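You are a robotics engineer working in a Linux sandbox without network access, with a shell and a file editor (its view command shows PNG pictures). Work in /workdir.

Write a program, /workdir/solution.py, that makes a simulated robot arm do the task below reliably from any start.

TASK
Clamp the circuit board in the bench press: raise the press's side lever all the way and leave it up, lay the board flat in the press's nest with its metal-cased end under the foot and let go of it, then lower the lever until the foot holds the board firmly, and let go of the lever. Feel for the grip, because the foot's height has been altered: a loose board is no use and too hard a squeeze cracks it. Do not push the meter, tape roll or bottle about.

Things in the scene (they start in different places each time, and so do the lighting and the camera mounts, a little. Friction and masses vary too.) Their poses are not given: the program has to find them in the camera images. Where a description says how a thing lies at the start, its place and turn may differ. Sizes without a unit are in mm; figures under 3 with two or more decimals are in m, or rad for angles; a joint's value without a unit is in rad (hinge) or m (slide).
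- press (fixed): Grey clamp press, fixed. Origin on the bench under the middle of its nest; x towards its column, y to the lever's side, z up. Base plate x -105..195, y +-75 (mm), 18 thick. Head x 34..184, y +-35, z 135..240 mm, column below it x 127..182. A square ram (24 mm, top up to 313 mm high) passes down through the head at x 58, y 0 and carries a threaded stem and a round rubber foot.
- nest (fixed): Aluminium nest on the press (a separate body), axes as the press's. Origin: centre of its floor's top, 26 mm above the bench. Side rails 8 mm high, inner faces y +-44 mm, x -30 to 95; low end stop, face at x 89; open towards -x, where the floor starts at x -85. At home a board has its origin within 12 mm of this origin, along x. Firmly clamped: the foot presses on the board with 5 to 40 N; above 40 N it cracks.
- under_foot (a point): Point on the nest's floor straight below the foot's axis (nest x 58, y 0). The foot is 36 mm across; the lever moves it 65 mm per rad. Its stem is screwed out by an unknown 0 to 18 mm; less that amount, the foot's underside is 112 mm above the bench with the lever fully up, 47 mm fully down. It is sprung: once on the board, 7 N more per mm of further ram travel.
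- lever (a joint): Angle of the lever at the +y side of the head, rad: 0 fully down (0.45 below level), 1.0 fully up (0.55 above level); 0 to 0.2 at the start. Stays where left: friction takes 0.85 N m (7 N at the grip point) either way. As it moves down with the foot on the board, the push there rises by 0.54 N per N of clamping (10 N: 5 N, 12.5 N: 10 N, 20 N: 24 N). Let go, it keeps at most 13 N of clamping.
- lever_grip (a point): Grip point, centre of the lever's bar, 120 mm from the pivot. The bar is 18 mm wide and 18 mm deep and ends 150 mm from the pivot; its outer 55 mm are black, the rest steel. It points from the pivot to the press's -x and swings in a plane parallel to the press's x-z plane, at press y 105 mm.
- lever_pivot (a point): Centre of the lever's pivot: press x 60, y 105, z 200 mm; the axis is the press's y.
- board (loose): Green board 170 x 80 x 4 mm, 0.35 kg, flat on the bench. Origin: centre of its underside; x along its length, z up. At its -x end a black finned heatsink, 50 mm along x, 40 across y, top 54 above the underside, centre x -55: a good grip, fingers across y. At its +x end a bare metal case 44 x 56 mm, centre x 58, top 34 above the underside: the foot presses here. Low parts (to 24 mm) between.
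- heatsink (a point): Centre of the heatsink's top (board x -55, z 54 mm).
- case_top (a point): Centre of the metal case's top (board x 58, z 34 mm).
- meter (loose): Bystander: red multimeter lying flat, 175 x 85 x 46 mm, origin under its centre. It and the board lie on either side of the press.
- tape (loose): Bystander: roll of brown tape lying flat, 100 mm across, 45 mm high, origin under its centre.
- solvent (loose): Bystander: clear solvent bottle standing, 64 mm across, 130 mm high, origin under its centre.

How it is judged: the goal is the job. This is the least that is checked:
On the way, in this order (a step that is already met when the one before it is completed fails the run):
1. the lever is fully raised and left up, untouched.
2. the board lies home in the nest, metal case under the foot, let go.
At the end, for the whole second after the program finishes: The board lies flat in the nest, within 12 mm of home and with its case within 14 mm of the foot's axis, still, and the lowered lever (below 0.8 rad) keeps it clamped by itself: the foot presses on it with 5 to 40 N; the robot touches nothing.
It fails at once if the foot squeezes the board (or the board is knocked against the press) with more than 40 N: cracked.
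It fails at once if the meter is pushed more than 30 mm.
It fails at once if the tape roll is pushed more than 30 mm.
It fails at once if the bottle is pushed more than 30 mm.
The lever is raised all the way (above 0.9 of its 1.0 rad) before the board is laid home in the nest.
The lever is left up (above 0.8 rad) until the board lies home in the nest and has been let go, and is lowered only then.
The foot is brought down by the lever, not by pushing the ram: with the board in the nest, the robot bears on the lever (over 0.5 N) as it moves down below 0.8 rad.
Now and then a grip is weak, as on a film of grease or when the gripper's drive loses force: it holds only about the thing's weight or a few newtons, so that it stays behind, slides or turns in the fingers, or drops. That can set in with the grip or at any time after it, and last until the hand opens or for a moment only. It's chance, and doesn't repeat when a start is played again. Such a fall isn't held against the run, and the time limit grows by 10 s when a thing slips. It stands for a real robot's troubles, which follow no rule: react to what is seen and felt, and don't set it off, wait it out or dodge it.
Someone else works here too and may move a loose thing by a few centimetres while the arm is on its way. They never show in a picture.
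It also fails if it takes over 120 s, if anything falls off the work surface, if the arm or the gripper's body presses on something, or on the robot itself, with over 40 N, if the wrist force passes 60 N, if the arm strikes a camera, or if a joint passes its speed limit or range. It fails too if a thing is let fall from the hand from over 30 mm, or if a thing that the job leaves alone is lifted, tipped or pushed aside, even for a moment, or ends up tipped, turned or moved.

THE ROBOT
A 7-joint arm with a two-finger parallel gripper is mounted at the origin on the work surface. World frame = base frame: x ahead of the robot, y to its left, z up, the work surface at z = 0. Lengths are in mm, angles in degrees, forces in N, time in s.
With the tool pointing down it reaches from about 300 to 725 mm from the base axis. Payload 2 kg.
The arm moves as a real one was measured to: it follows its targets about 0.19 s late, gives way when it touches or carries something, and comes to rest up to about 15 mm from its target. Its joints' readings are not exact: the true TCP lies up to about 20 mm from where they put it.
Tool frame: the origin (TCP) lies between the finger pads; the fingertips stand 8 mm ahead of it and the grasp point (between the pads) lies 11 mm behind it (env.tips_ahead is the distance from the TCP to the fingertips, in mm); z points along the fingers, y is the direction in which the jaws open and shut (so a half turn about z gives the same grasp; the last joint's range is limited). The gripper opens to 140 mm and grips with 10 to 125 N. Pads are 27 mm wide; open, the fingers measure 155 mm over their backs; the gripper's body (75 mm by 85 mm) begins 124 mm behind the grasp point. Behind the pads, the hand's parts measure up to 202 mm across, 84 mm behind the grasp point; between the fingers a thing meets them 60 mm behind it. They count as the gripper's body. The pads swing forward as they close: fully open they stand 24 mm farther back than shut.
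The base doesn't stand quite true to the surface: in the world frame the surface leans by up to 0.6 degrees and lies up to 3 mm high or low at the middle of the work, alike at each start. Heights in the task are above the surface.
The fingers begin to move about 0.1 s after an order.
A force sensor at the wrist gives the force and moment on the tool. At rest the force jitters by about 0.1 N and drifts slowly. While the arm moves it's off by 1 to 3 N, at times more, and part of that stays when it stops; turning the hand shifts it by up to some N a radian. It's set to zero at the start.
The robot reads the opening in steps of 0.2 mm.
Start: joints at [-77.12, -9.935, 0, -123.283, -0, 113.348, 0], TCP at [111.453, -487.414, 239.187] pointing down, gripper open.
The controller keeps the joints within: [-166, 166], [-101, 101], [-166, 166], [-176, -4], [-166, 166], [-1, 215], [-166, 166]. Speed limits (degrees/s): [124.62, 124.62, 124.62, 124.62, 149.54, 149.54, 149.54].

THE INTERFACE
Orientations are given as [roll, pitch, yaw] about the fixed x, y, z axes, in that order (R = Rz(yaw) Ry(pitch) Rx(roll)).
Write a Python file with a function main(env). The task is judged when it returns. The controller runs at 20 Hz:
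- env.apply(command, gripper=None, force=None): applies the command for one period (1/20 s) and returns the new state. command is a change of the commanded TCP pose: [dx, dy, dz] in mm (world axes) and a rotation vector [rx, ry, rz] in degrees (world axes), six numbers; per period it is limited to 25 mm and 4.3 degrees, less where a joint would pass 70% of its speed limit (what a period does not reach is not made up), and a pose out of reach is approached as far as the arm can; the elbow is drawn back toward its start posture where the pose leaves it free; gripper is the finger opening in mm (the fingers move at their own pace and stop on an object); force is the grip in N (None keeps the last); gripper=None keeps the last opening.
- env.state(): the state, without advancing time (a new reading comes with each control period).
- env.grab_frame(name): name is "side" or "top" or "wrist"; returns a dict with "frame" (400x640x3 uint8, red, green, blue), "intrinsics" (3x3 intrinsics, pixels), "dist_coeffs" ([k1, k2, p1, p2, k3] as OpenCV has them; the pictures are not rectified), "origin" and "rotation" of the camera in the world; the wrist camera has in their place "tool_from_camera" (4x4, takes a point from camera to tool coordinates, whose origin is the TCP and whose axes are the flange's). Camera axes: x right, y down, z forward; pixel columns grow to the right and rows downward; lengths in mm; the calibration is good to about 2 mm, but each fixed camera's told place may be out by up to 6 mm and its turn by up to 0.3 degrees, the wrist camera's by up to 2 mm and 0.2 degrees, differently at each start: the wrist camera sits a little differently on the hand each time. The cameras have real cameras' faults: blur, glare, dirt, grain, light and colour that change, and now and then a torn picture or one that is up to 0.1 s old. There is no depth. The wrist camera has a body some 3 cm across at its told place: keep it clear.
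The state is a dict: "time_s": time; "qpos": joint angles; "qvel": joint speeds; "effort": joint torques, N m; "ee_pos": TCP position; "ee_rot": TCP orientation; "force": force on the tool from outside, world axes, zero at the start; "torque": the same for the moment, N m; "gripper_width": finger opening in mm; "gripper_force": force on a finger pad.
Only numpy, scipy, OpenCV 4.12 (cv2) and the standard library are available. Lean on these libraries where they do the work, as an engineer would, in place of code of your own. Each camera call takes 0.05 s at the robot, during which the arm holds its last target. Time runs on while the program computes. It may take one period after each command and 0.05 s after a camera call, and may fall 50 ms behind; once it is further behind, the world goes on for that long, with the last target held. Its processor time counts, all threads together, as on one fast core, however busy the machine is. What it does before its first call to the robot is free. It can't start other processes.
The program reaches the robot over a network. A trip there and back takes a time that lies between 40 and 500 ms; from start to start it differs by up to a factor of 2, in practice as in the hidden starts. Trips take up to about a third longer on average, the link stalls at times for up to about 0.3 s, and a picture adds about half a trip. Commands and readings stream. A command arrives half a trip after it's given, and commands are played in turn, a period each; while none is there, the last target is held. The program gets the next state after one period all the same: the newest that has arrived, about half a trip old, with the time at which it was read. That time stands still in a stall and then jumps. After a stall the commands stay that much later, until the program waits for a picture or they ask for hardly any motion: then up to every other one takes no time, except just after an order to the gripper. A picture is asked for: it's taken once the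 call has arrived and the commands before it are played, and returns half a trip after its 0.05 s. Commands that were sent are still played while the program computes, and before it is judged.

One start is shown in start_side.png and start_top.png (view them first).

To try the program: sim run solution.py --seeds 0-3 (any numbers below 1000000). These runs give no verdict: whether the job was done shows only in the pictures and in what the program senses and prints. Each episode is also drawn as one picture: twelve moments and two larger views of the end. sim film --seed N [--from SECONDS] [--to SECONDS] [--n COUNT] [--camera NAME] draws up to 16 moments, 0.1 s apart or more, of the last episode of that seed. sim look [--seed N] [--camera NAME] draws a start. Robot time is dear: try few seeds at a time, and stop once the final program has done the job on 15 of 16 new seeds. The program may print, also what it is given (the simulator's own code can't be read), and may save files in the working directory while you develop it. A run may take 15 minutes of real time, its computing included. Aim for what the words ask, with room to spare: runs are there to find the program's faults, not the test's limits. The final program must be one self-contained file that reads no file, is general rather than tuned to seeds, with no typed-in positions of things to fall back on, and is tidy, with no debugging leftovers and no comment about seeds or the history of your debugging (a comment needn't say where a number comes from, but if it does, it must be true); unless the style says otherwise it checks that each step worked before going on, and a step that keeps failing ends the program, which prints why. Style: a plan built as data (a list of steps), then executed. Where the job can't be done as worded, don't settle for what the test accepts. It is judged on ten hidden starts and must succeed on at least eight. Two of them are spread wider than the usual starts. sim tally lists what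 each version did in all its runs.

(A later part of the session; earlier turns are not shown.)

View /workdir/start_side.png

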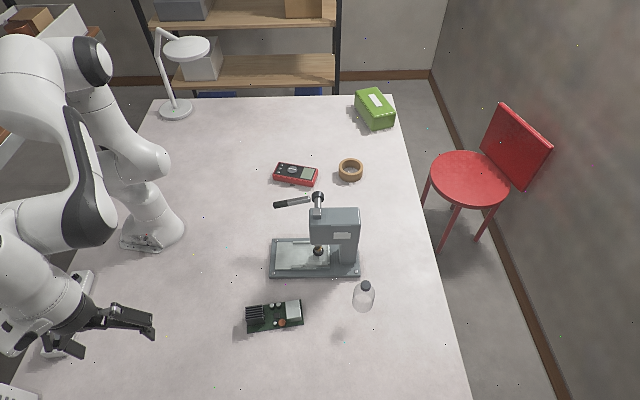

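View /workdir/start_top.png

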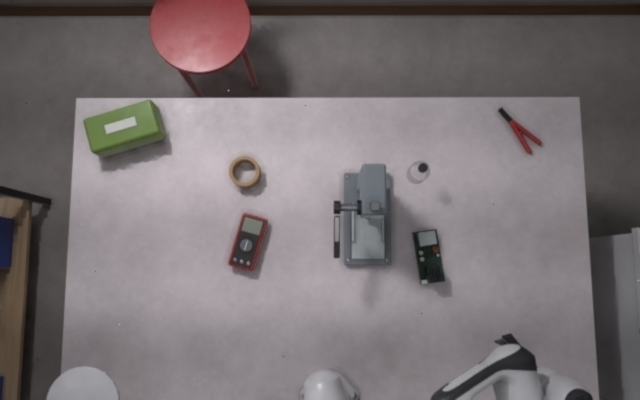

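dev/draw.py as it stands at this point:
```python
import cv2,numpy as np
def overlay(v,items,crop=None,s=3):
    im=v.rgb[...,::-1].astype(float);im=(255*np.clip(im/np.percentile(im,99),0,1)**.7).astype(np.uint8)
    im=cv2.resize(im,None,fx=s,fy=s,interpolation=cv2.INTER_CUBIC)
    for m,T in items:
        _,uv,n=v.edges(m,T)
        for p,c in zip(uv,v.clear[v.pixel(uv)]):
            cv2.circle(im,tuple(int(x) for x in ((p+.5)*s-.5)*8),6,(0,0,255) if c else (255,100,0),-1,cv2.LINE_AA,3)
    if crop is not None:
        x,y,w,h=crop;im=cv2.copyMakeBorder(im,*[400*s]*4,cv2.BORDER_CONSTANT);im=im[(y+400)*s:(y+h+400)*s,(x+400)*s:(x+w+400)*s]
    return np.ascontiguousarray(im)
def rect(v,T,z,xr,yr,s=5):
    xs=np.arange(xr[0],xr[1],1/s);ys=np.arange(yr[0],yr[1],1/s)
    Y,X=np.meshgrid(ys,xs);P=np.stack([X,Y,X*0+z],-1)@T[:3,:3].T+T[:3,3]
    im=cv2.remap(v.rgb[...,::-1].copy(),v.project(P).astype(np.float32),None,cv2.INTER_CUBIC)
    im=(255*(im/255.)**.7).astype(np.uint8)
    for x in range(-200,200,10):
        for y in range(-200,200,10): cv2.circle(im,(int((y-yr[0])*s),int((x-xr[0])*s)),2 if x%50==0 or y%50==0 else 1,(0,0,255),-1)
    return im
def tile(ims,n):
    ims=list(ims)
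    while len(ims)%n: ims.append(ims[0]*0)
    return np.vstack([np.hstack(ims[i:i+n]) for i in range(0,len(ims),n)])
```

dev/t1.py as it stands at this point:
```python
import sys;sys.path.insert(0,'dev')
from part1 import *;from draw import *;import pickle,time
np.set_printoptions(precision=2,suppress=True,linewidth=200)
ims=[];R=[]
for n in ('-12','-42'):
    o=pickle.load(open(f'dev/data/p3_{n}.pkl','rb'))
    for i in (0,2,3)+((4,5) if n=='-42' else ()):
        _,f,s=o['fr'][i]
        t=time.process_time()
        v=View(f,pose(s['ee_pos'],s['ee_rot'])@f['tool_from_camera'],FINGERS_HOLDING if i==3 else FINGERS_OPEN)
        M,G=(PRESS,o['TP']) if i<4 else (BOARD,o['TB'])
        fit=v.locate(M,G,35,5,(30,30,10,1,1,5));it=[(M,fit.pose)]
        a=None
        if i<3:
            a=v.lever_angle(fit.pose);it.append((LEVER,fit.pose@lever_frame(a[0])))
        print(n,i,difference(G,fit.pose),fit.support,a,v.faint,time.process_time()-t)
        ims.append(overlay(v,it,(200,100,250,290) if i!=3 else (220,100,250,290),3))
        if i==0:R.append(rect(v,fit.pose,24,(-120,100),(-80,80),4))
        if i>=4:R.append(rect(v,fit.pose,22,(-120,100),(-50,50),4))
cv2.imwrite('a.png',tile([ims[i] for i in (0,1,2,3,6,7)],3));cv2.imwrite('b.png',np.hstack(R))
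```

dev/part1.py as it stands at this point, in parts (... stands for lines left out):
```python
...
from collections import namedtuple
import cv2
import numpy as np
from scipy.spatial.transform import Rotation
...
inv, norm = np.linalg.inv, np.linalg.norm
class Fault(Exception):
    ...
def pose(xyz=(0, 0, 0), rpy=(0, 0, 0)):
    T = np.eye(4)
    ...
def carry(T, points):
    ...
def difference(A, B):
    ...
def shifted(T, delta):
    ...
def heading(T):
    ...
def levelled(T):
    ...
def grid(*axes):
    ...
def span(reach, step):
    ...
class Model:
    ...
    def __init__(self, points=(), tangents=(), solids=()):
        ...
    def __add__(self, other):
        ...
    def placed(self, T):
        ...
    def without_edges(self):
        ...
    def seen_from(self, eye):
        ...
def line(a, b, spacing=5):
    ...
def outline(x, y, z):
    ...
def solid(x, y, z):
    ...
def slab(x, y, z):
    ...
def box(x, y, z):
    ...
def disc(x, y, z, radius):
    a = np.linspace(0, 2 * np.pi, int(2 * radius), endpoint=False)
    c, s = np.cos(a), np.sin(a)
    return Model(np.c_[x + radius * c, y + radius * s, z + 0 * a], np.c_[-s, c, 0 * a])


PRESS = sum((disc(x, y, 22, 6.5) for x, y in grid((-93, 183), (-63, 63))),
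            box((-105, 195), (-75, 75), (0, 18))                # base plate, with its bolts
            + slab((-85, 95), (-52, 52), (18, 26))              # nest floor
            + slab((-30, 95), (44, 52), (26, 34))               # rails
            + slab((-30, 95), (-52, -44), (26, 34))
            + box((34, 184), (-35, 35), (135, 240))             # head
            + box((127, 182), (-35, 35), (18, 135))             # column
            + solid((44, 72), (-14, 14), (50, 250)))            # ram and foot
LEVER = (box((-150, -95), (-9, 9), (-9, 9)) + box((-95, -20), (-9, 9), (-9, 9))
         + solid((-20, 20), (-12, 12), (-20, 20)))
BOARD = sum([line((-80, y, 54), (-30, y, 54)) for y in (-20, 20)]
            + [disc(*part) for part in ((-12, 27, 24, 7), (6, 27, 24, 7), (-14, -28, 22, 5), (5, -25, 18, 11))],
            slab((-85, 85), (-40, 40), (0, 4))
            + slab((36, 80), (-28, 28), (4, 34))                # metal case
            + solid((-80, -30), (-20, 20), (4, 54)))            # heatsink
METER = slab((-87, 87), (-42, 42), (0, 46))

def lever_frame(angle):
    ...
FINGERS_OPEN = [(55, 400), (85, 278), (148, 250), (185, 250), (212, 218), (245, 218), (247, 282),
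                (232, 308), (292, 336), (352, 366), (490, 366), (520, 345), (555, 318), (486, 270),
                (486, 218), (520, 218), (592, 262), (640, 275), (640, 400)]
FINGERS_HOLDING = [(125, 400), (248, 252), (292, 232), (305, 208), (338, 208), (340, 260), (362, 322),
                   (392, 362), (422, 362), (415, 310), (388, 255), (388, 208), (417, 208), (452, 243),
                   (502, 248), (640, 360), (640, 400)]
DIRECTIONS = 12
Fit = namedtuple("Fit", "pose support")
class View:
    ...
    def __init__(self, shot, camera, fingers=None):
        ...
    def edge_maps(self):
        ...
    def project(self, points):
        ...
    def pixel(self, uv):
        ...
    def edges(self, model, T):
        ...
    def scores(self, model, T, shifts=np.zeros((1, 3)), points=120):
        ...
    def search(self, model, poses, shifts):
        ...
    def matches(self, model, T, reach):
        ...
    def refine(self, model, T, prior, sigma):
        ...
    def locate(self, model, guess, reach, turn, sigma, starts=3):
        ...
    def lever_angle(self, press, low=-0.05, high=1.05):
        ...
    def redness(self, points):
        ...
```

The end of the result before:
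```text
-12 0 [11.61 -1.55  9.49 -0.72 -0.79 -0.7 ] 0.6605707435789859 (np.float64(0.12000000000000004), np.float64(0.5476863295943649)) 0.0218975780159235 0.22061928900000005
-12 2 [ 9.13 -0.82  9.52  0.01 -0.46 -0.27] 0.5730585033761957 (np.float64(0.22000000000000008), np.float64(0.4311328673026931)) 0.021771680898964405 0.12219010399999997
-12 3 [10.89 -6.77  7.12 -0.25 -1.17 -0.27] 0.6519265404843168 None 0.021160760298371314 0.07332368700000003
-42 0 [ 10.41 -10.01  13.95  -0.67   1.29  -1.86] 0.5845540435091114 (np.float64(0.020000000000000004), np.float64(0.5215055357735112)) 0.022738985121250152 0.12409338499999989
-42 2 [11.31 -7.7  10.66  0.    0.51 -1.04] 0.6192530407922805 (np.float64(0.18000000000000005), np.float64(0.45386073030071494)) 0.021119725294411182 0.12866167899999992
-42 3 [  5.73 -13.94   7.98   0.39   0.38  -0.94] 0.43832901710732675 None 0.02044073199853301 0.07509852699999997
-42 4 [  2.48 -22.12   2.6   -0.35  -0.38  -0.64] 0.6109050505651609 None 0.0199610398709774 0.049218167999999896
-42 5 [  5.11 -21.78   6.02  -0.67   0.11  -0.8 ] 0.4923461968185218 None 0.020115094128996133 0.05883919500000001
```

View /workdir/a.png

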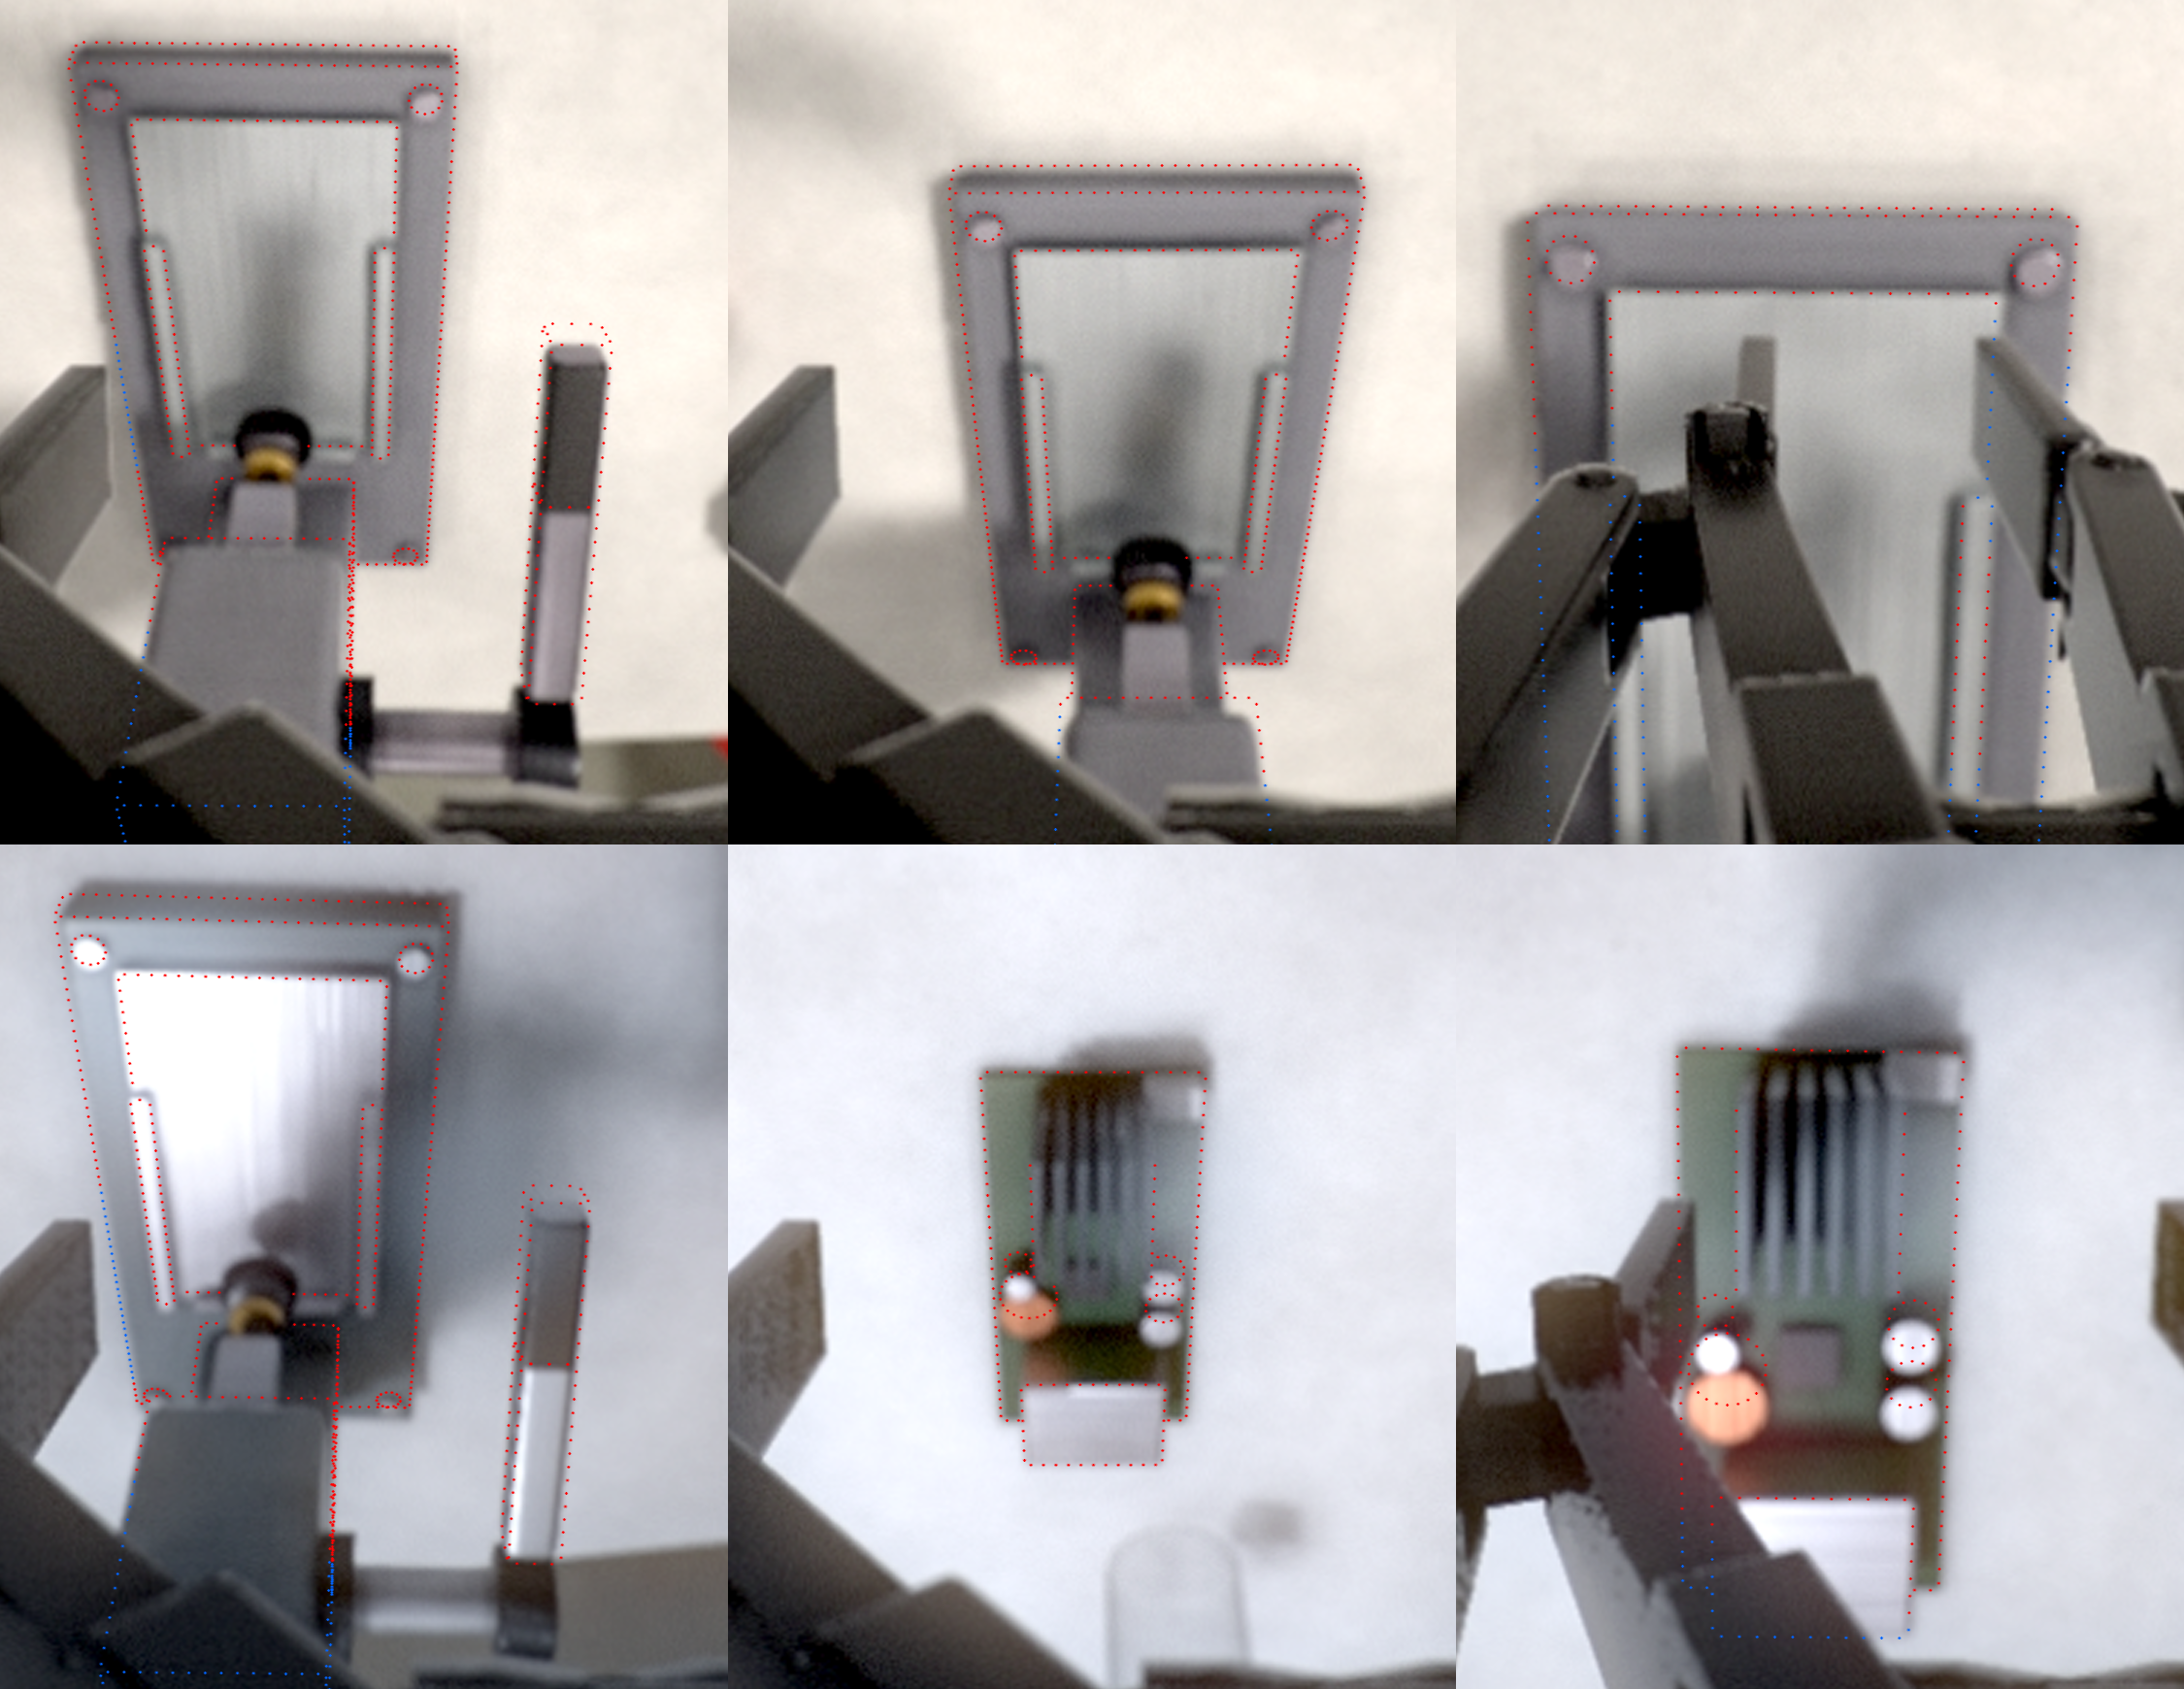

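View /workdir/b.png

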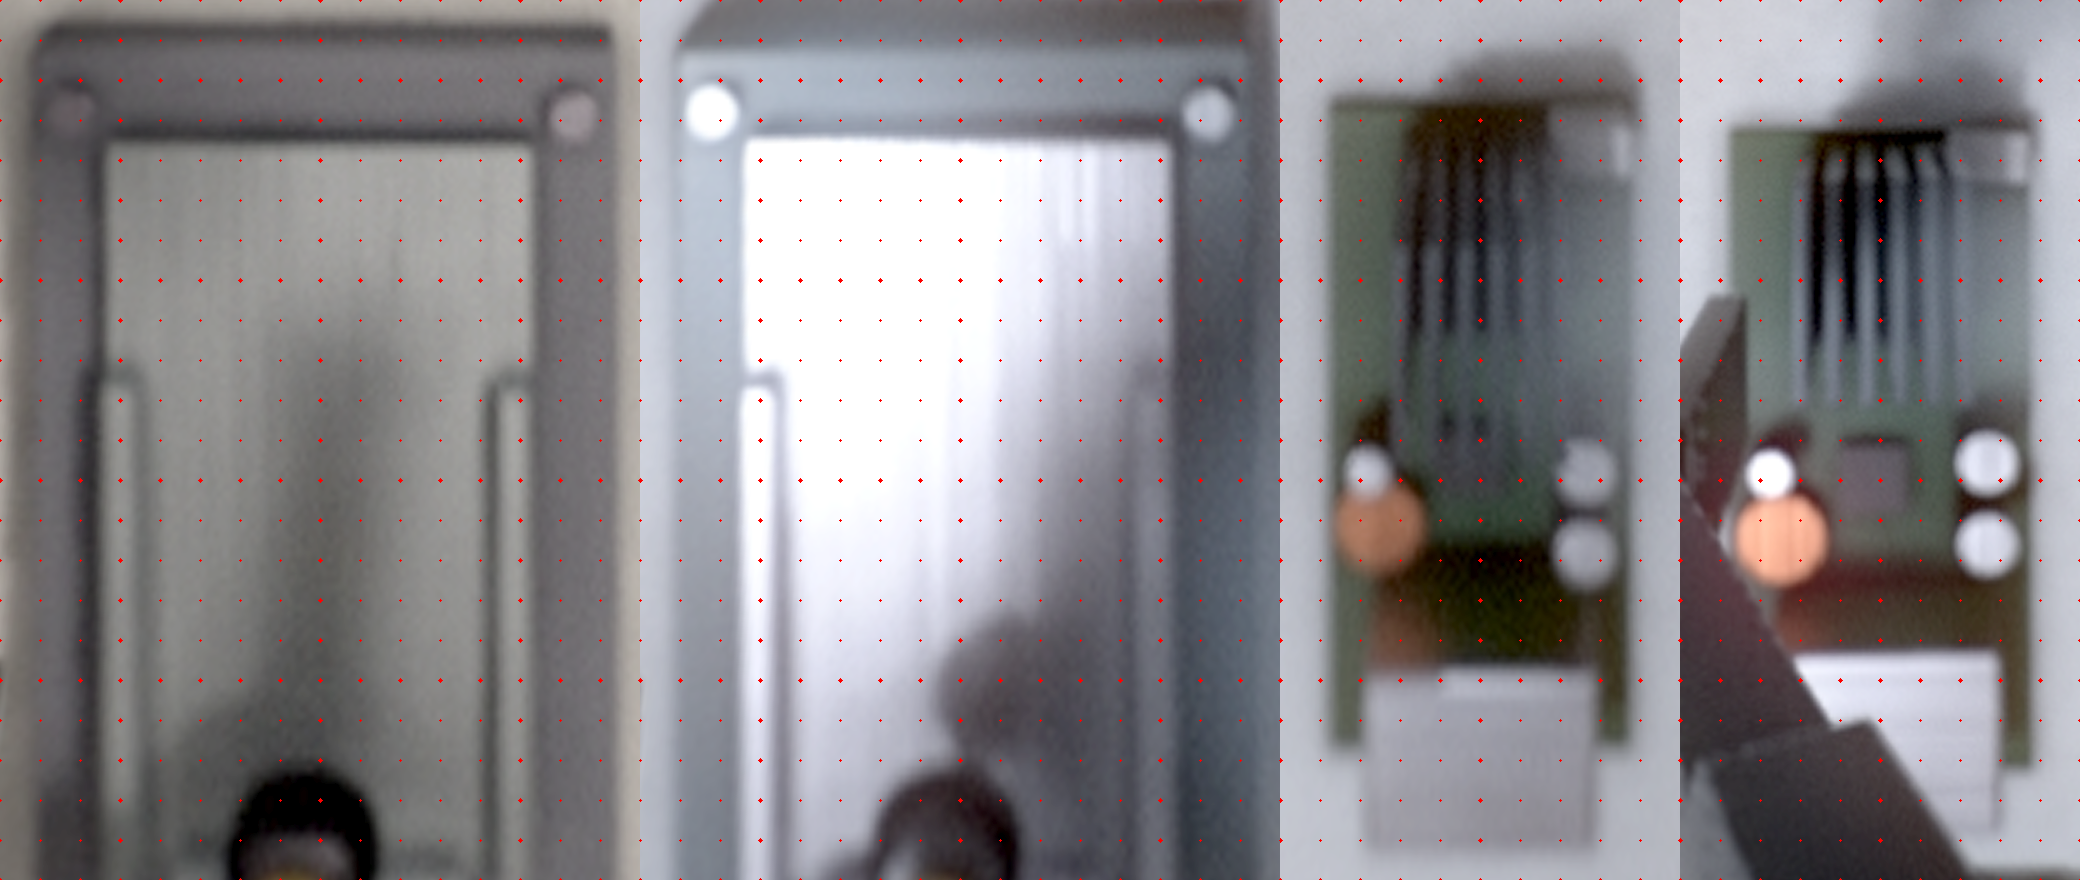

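```bash
cd /workdir; sed -i 's/(-52, 52)/(-54, 54)/; s/(44, 52)/(44, 54)/; s/(-52, -44)/(-54, -44)/; s/((-12, 27, 24, 7), (6, 27, 24, 7), (-14, -28, 22, 5), (5, -25, 18, 11))/((-5, 26, 24, 8), (15, 26, 24, 8), (-1, -27, 20, 6), (17, -25, 16, 11))/' dev/part1.py
cat >> dev/part1.py <<'E'


def fixed_view(shot):
    return View(shot, pose(shot["origin"], shot["rotation"]))


def sweep(view, model, x, y, yaws):
    """Candidates for a thing on the bench within the ranges x and y, as (score, pose), best first."""
    shifts = grid(span((x[1] - x[0]) / 2, 6), span((y[1] - y[0]) / 2, 6), [0])
    return view.search(model, [pose((np.mean(x), np.mean(y), 0), (0, 0, a)) for a in yaws], shifts)
E
cat > dev/t2.py <<'E'
import sys;sys.path.insert(0,'dev')
from part1 import *;from draw import *;import pickle,time
np.set_printoptions(precision=1,suppress=True,linewidth=200)
ims=[];A=[]
for s in range(30):
    o=pickle.load(open(f'dev/data/start{s}.pkl','rb'))
    t=time.process_time()
    top,side=fixed_view(o[0][1]),fixed_view(o[1][1])
    M=PRESS+LEVER.placed(lever_frame(.1))
    c=sweep(top,M,(420,780),(-260,260),span(40,4))
    fits=[top.refine(M,T,T,(9,9,1,.2,.2,4)) for _,T in c[:3]];f=max(fits,key=lambda f:f.support)
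    t1=time.process_time()-t
    g=side.locate(PRESS,f.pose,18,2.5,(15,15,3,.3,.3,2),1)
    a=side.lever_angle(g.pose)
    out=[]
    t=time.process_time()
    for sg in (1,-1):
        y=sorted((f.pose[1,3]+sg*130,sg*520))
        for MM in (BOARD,METER):
            cc=sweep(top,MM,(340,740),y,span(66,6))
            b=max([top.refine(MM,T,T,(9,9,1,.2,.2,4)) for _,T in cc[:3]],key=lambda f:f.support)
            ring=carry(b.pose,outline((-84,84),(-39,39),30).points)
            out.append((b,top.redness(ring)))
    print(s,f.pose[:2,3],'%.1f'%heading(f.pose),'%.2f %.2f'%(f.support,g.support),difference(f.pose,g.pose)[[0,1,2,5]],np.round(a,2).tolist(),'| ',' '.join('%s %.0f %.2f r%.2f;'%(b.pose[:2,3].round(),heading(b.pose),b.support,r) for b,r in out[::2]),'%.2f %.2f'%(out[1][0].support,out[3][0].support),'t %.1f %.1f'%(t1,time.process_time()-t))
    u=side.project(carry(g.pose,(30,0,120))).astype(int)
    if s in (5,9,13,22,25,26):ims.append(overlay(side,[(PRESS,g.pose),(LEVER,g.pose@lever_frame(a[0]))],(u[0]-60,u[1]-60,120,110),6))
cv2.imwrite('a.png',tile(ims,3))
E
python3 dev/t2.py; python3 dev/t1.py >/tmp/o; cat /tmp/o; cp a.png b.png; python3 dev/t2.py >/dev/null
```

View /workdir/a.png

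View /workdir/b.png

```text
0 [617.  -85.5] -13.8 0.63 0.63 [-4.7 -0.7 -0.6 -0.2] [0.1, 0.43] |  [522. 196.] -28 0.84 r-0.02; [ 494. -292.] -3 0.49 r0.09; 0.63 0.86 t 0.6 1.2
1 [622.4 163.9] 12.7 0.60 0.68 [  5.4 -10.4  -3.9  -0.1] [0.18, 0.42] |  [431. 317.] -10 0.45 r0.04; [ 413. -277.] 9 0.81 r-0.04; 0.70 0.79 t 0.5 1.2
2 [616.1  50.7] -12.4 0.68 0.71 [-1.1  4.4  0.8  1.2] [0.19, 0.48] |  [542. 286.] -23 0.82 r-0.01; [ 515. -289.] 24 0.50 r0.11; 0.66 0.89 t 0.5 1.2
3 [528.4   5.7] 2.3 0.66 0.68 [ 0.8  6.  -2.7  0.1] [0.12, 0.45] |  [602. 228.] -5 0.86 r-0.01; [ 554. -332.] 26 0.48 r0.10; 0.63 0.77 t 0.4 1.3
4 [567.   93.6] -12.5 0.69 0.59 [ 0.6  2.4 -1.1  0.2] [0.18, 0.33] |  [506. 324.] -16 0.43 r0.04; [ 573. -193.] 12 0.85 r0.00; 0.73 0.55 t 0.5 1.2
5 [545.9  -8.5] -6.5 0.68 0.66 [0.9 3.4 0.1 0.4] [0.2, 0.4] |  [379. 320.] -10 0.89 r-0.05; [ 434. -259.] 25 0.47 r0.05; 0.64 0.90 t 0.5 1.2
6 [590.9 -27. ] -3.4 0.60 0.71 [ 4.3 10.8 -2.6 -0.1] [0.12, 0.5] |  [404. 295.] 34 0.85 r-0.01; [ 501. -292.] 14 0.44 r0.10; 0.58 0.91 t 0.5 1.3
7 [487.6 122.2] -7.6 0.69 0.70 [-3.3  8.1 -1.7 -0. ] [0.12, 0.47] |  [499. 310.] 10 0.47 r0.07; [ 479. -420.] -35 0.83 r-0.01; 0.85 0.70 t 0.5 1.3
8 [498.5  25.4] 8.0 0.76 0.66 [-0.9 -1.7 -1.9  0. ] [0.05, 0.45] |  [524. 374.] -25 0.82 r-0.01; [ 437. -310.] -4 0.51 r0.11; 0.82 0.88 t 0.5 1.3
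9 [ 555.3 -143.1] 7.9 0.61 0.68 [-10.8   3.8  -1.7  -0. ] [0.17, 0.53] |  [484. 310.] -16 0.83 r-0.01; [ 438. -324.] 16 0.45 r0.08; 0.65 0.89 t 0.5 1.3
10 [587.8 -46.2] -10.1 0.62 0.61 [-0.3  9.7  0.6 -0.1] [0.06, 0.48] |  [510. 310.] 23 0.48 r0.09; [ 435. -191.] -1 0.84 r-0.01; 0.84 0.81 t 0.5 1.3
11 [552.9 -95.9] -14.0 0.58 0.69 [10.1  3.3  0.3  0.4] [0.11, 0.45] |  [484. 324.] 10 0.49 r0.03; [ 493. -396.] 4 0.71 r-0.01; 0.87 0.67 t 0.5 1.4
12 [495.8 120.2] -10.2 0.59 0.67 [-4.6 -1.1  0.2  1.3] [0.23, 0.36] |  [481. 335.] 3 0.47 r0.08; [ 588. -214.] -1 0.83 r-0.01; 0.84 0.67 t 0.5 1.4
13 [622.2 -47.1] -7.1 0.70 0.67 [-9.5  0.7 -0.3  0.1] [0.2, 0.51] |  [480. 331.] 1 0.39 r0.02; [ 568. -225.] 25 0.81 r-0.02; 0.70 0.81 t 0.5 1.4
14 [538.   52.6] 10.4 0.63 0.62 [-0.1 -3.6 -4.1 -0.2] [0.04, 0.32] |  [539. 336.] -14 0.42 r0.08; [ 560. -178.] -4 0.82 r-0.02; 0.71 0.64 t 0.5 1.4
15 [575.2 -40. ] -13.3 0.66 0.68 [ 0.5  0.5 -3.8  0. ] [0.16, 0.37] |  [501. 316.] 32 0.48 r0.11; [ 540. -378.] 5 0.79 r-0.01; 0.92 0.63 t 0.5 1.4
16 [516.  87.] -4.5 0.69 0.67 [ 5.4  3.3 -1.   0.2] [0.11, 0.41] |  [468. 317.] 6 0.49 r0.11; [ 506. -253.] 28 0.82 r-0.00; 0.89 0.85 t 0.5 1.4
17 [559.5 -19.1] -3.8 0.68 0.62 [ 6.2 -6.4 -0.1  0.1] [0.19, 0.39] |  [422. 326.] -29 0.39 r0.03; [ 562. -273.] 11 0.86 r-0.02; 0.61 0.63 t 0.5 1.3
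18 [553.4  52.8] -12.0 0.63 0.68 [ 0.1  8.2 -0.6 -0.1] [0.02, 0.36] |  [526. 306.] -48 0.48 r0.09; [ 594. -335.] 28 0.84 r-0.00; 0.83 0.73 t 0.5 1.3
19 [602.7  99. ] -12.3 0.69 0.73 [ 0.6 -4.2 -1.  -0.3] [0.17, 0.44] |  [462. 342.] 6 0.50 r0.09; [ 397. -355.] -6 0.83 r0.00; 0.91 0.80 t 0.5 1.2
20 [631.6  26.8] 0.5 0.58 0.63 [ 3.7  5.2 -4.2 -0.2] [0.09, 0.42] |  [452. 218.] -13 0.78 r-0.05; [ 488. -321.] 22 0.50 r0.04; 0.68 0.75 t 0.5 1.2
21 [637.1 -15.9] -12.0 0.67 0.61 [-11.1  -7.8  -2.9   0. ] [0.09, 0.42] |  [492. 352.] 18 0.80 r-0.00; [ 539. -277.] 7 0.43 r0.12; 0.68 0.93 t 0.5 1.3
22 [ 491.9 -129.3] 4.5 0.59 0.68 [-3.   4.2 -0.7  0.1] [0.09, 0.51] |  [507. 299.] -1 0.43 r0.07; [ 432. -393.] -27 0.76 r-0.01; 0.60 0.65 t 0.5 1.2
23 [611.7  62.5] -11.4 0.70 0.73 [-8.5  6.  -2.3  0.3] [0.03, 0.46] |  [468. 271.] -1 0.47 r0.09; [ 526. -370.] -26 0.85 r0.00; 0.77 0.67 t 0.5 1.2
24 [540.6  40.3] 0.0 0.75 0.72 [  5.5 -13.1  -2.2   0.6] [0.13, 0.47] |  [570. 244.] 4 0.85 r0.00; [ 497. -311.] 17 0.50 r0.13; 0.66 0.80 t 0.4 1.2
25 [ 584.9 -182.3] -3.6 0.49 0.65 [ 5.9  9.1 -2.3 -0.6] [0.14, 0.44] |  [534. 352.] 34 0.85 r-0.01; [ 436. -344.] 7 0.40 r0.06; 0.65 0.69 t 0.4 1.2
26 [633.6  45.3] 6.1 0.68 0.68 [ 8.1  2.3 -3.8  0.2] [0.05, 0.35] |  [514. 308.] -3 0.47 r0.03; [ 475. -414.] -14 0.85 r-0.07; 0.92 0.63 t 0.5 1.2
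27 [497.9  76.5] -5.0 0.71 0.70 [-7.6 10.  -3.2 -0.2] [0.14, 0.39] |  [555. 300.] -4 0.48 r0.11; [ 452. -193.] -26 0.84 r-0.01; 0.92 0.62 t 0.5 1.3
28 [530.5 161.7] -13.5 0.64 0.69 [ 2.4 -2.6 -2.7 -0.1] [0.17, 0.53] |  [546. 335.] 1 0.45 r0.05; [ 422. -289.] 28 0.82 r-0.01; 0.74 0.74 t 0.5 1.3
29 [584.9 103.5] -6.6 0.69 0.63 [ 1.5  2.9 -0.4  0. ] [0.2, 0.47] |  [510. 296.] -14 0.46 r0.08; [ 469. -254.] -2 0.84 r0.00; 0.79 0.64 t 0.5 1.3
-12 0 [14.66 -1.43  4.86  1.71 -1.15 -0.55] 0.5818560915189176 (np.float64(0.5800000000000001), np.float64(0.3445901164302119)) 0.0218975780159235 0.26919817700000004
-12 2 [16.32 -0.1   2.56  0.24 -1.34 -0.58] 0.5673216343780443 (np.float64(0.2800000000000001), np.float64(0.3693826970919757)) 0.021771680898964405 0.127921658
-12 3 [11.65 -6.17  2.76 -0.24 -0.7  -0.43] 0.5703505446835342 None 0.021160760298371314 0.07654895799999983
-42 0 [ 13.69 -11.54   8.39  -0.65   1.05  -1.41] 0.6007178925894816 (np.float64(0.10000000000000002), np.float64(0.5531206130981445)) 0.022738985121250152 0.12785986800000004
-42 2 [13.36 -8.06  8.5  -0.3   0.27 -1.07] 0.6423813311516042 (np.float64(0.18000000000000005), np.float64(0.48427012429308536)) 0.021119725294411182 0.12899865999999993
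-42 3 [ 11.75 -16.47   7.7   -0.02   0.29  -2.12] 0.5853939834669386 None 0.02044073199853301 0.0777435099999999
-42 4 [  2.57 -22.15   2.71  -0.06  -0.2   -0.76] 0.7627475502834409 None 0.0199610398709774 0.05206676999999993
-42 5 [  5.05 -21.85   6.59  -0.83  -0.11  -0.79] 0.769650877871102 None 0.020115094128996133 0.06229798800000008
```

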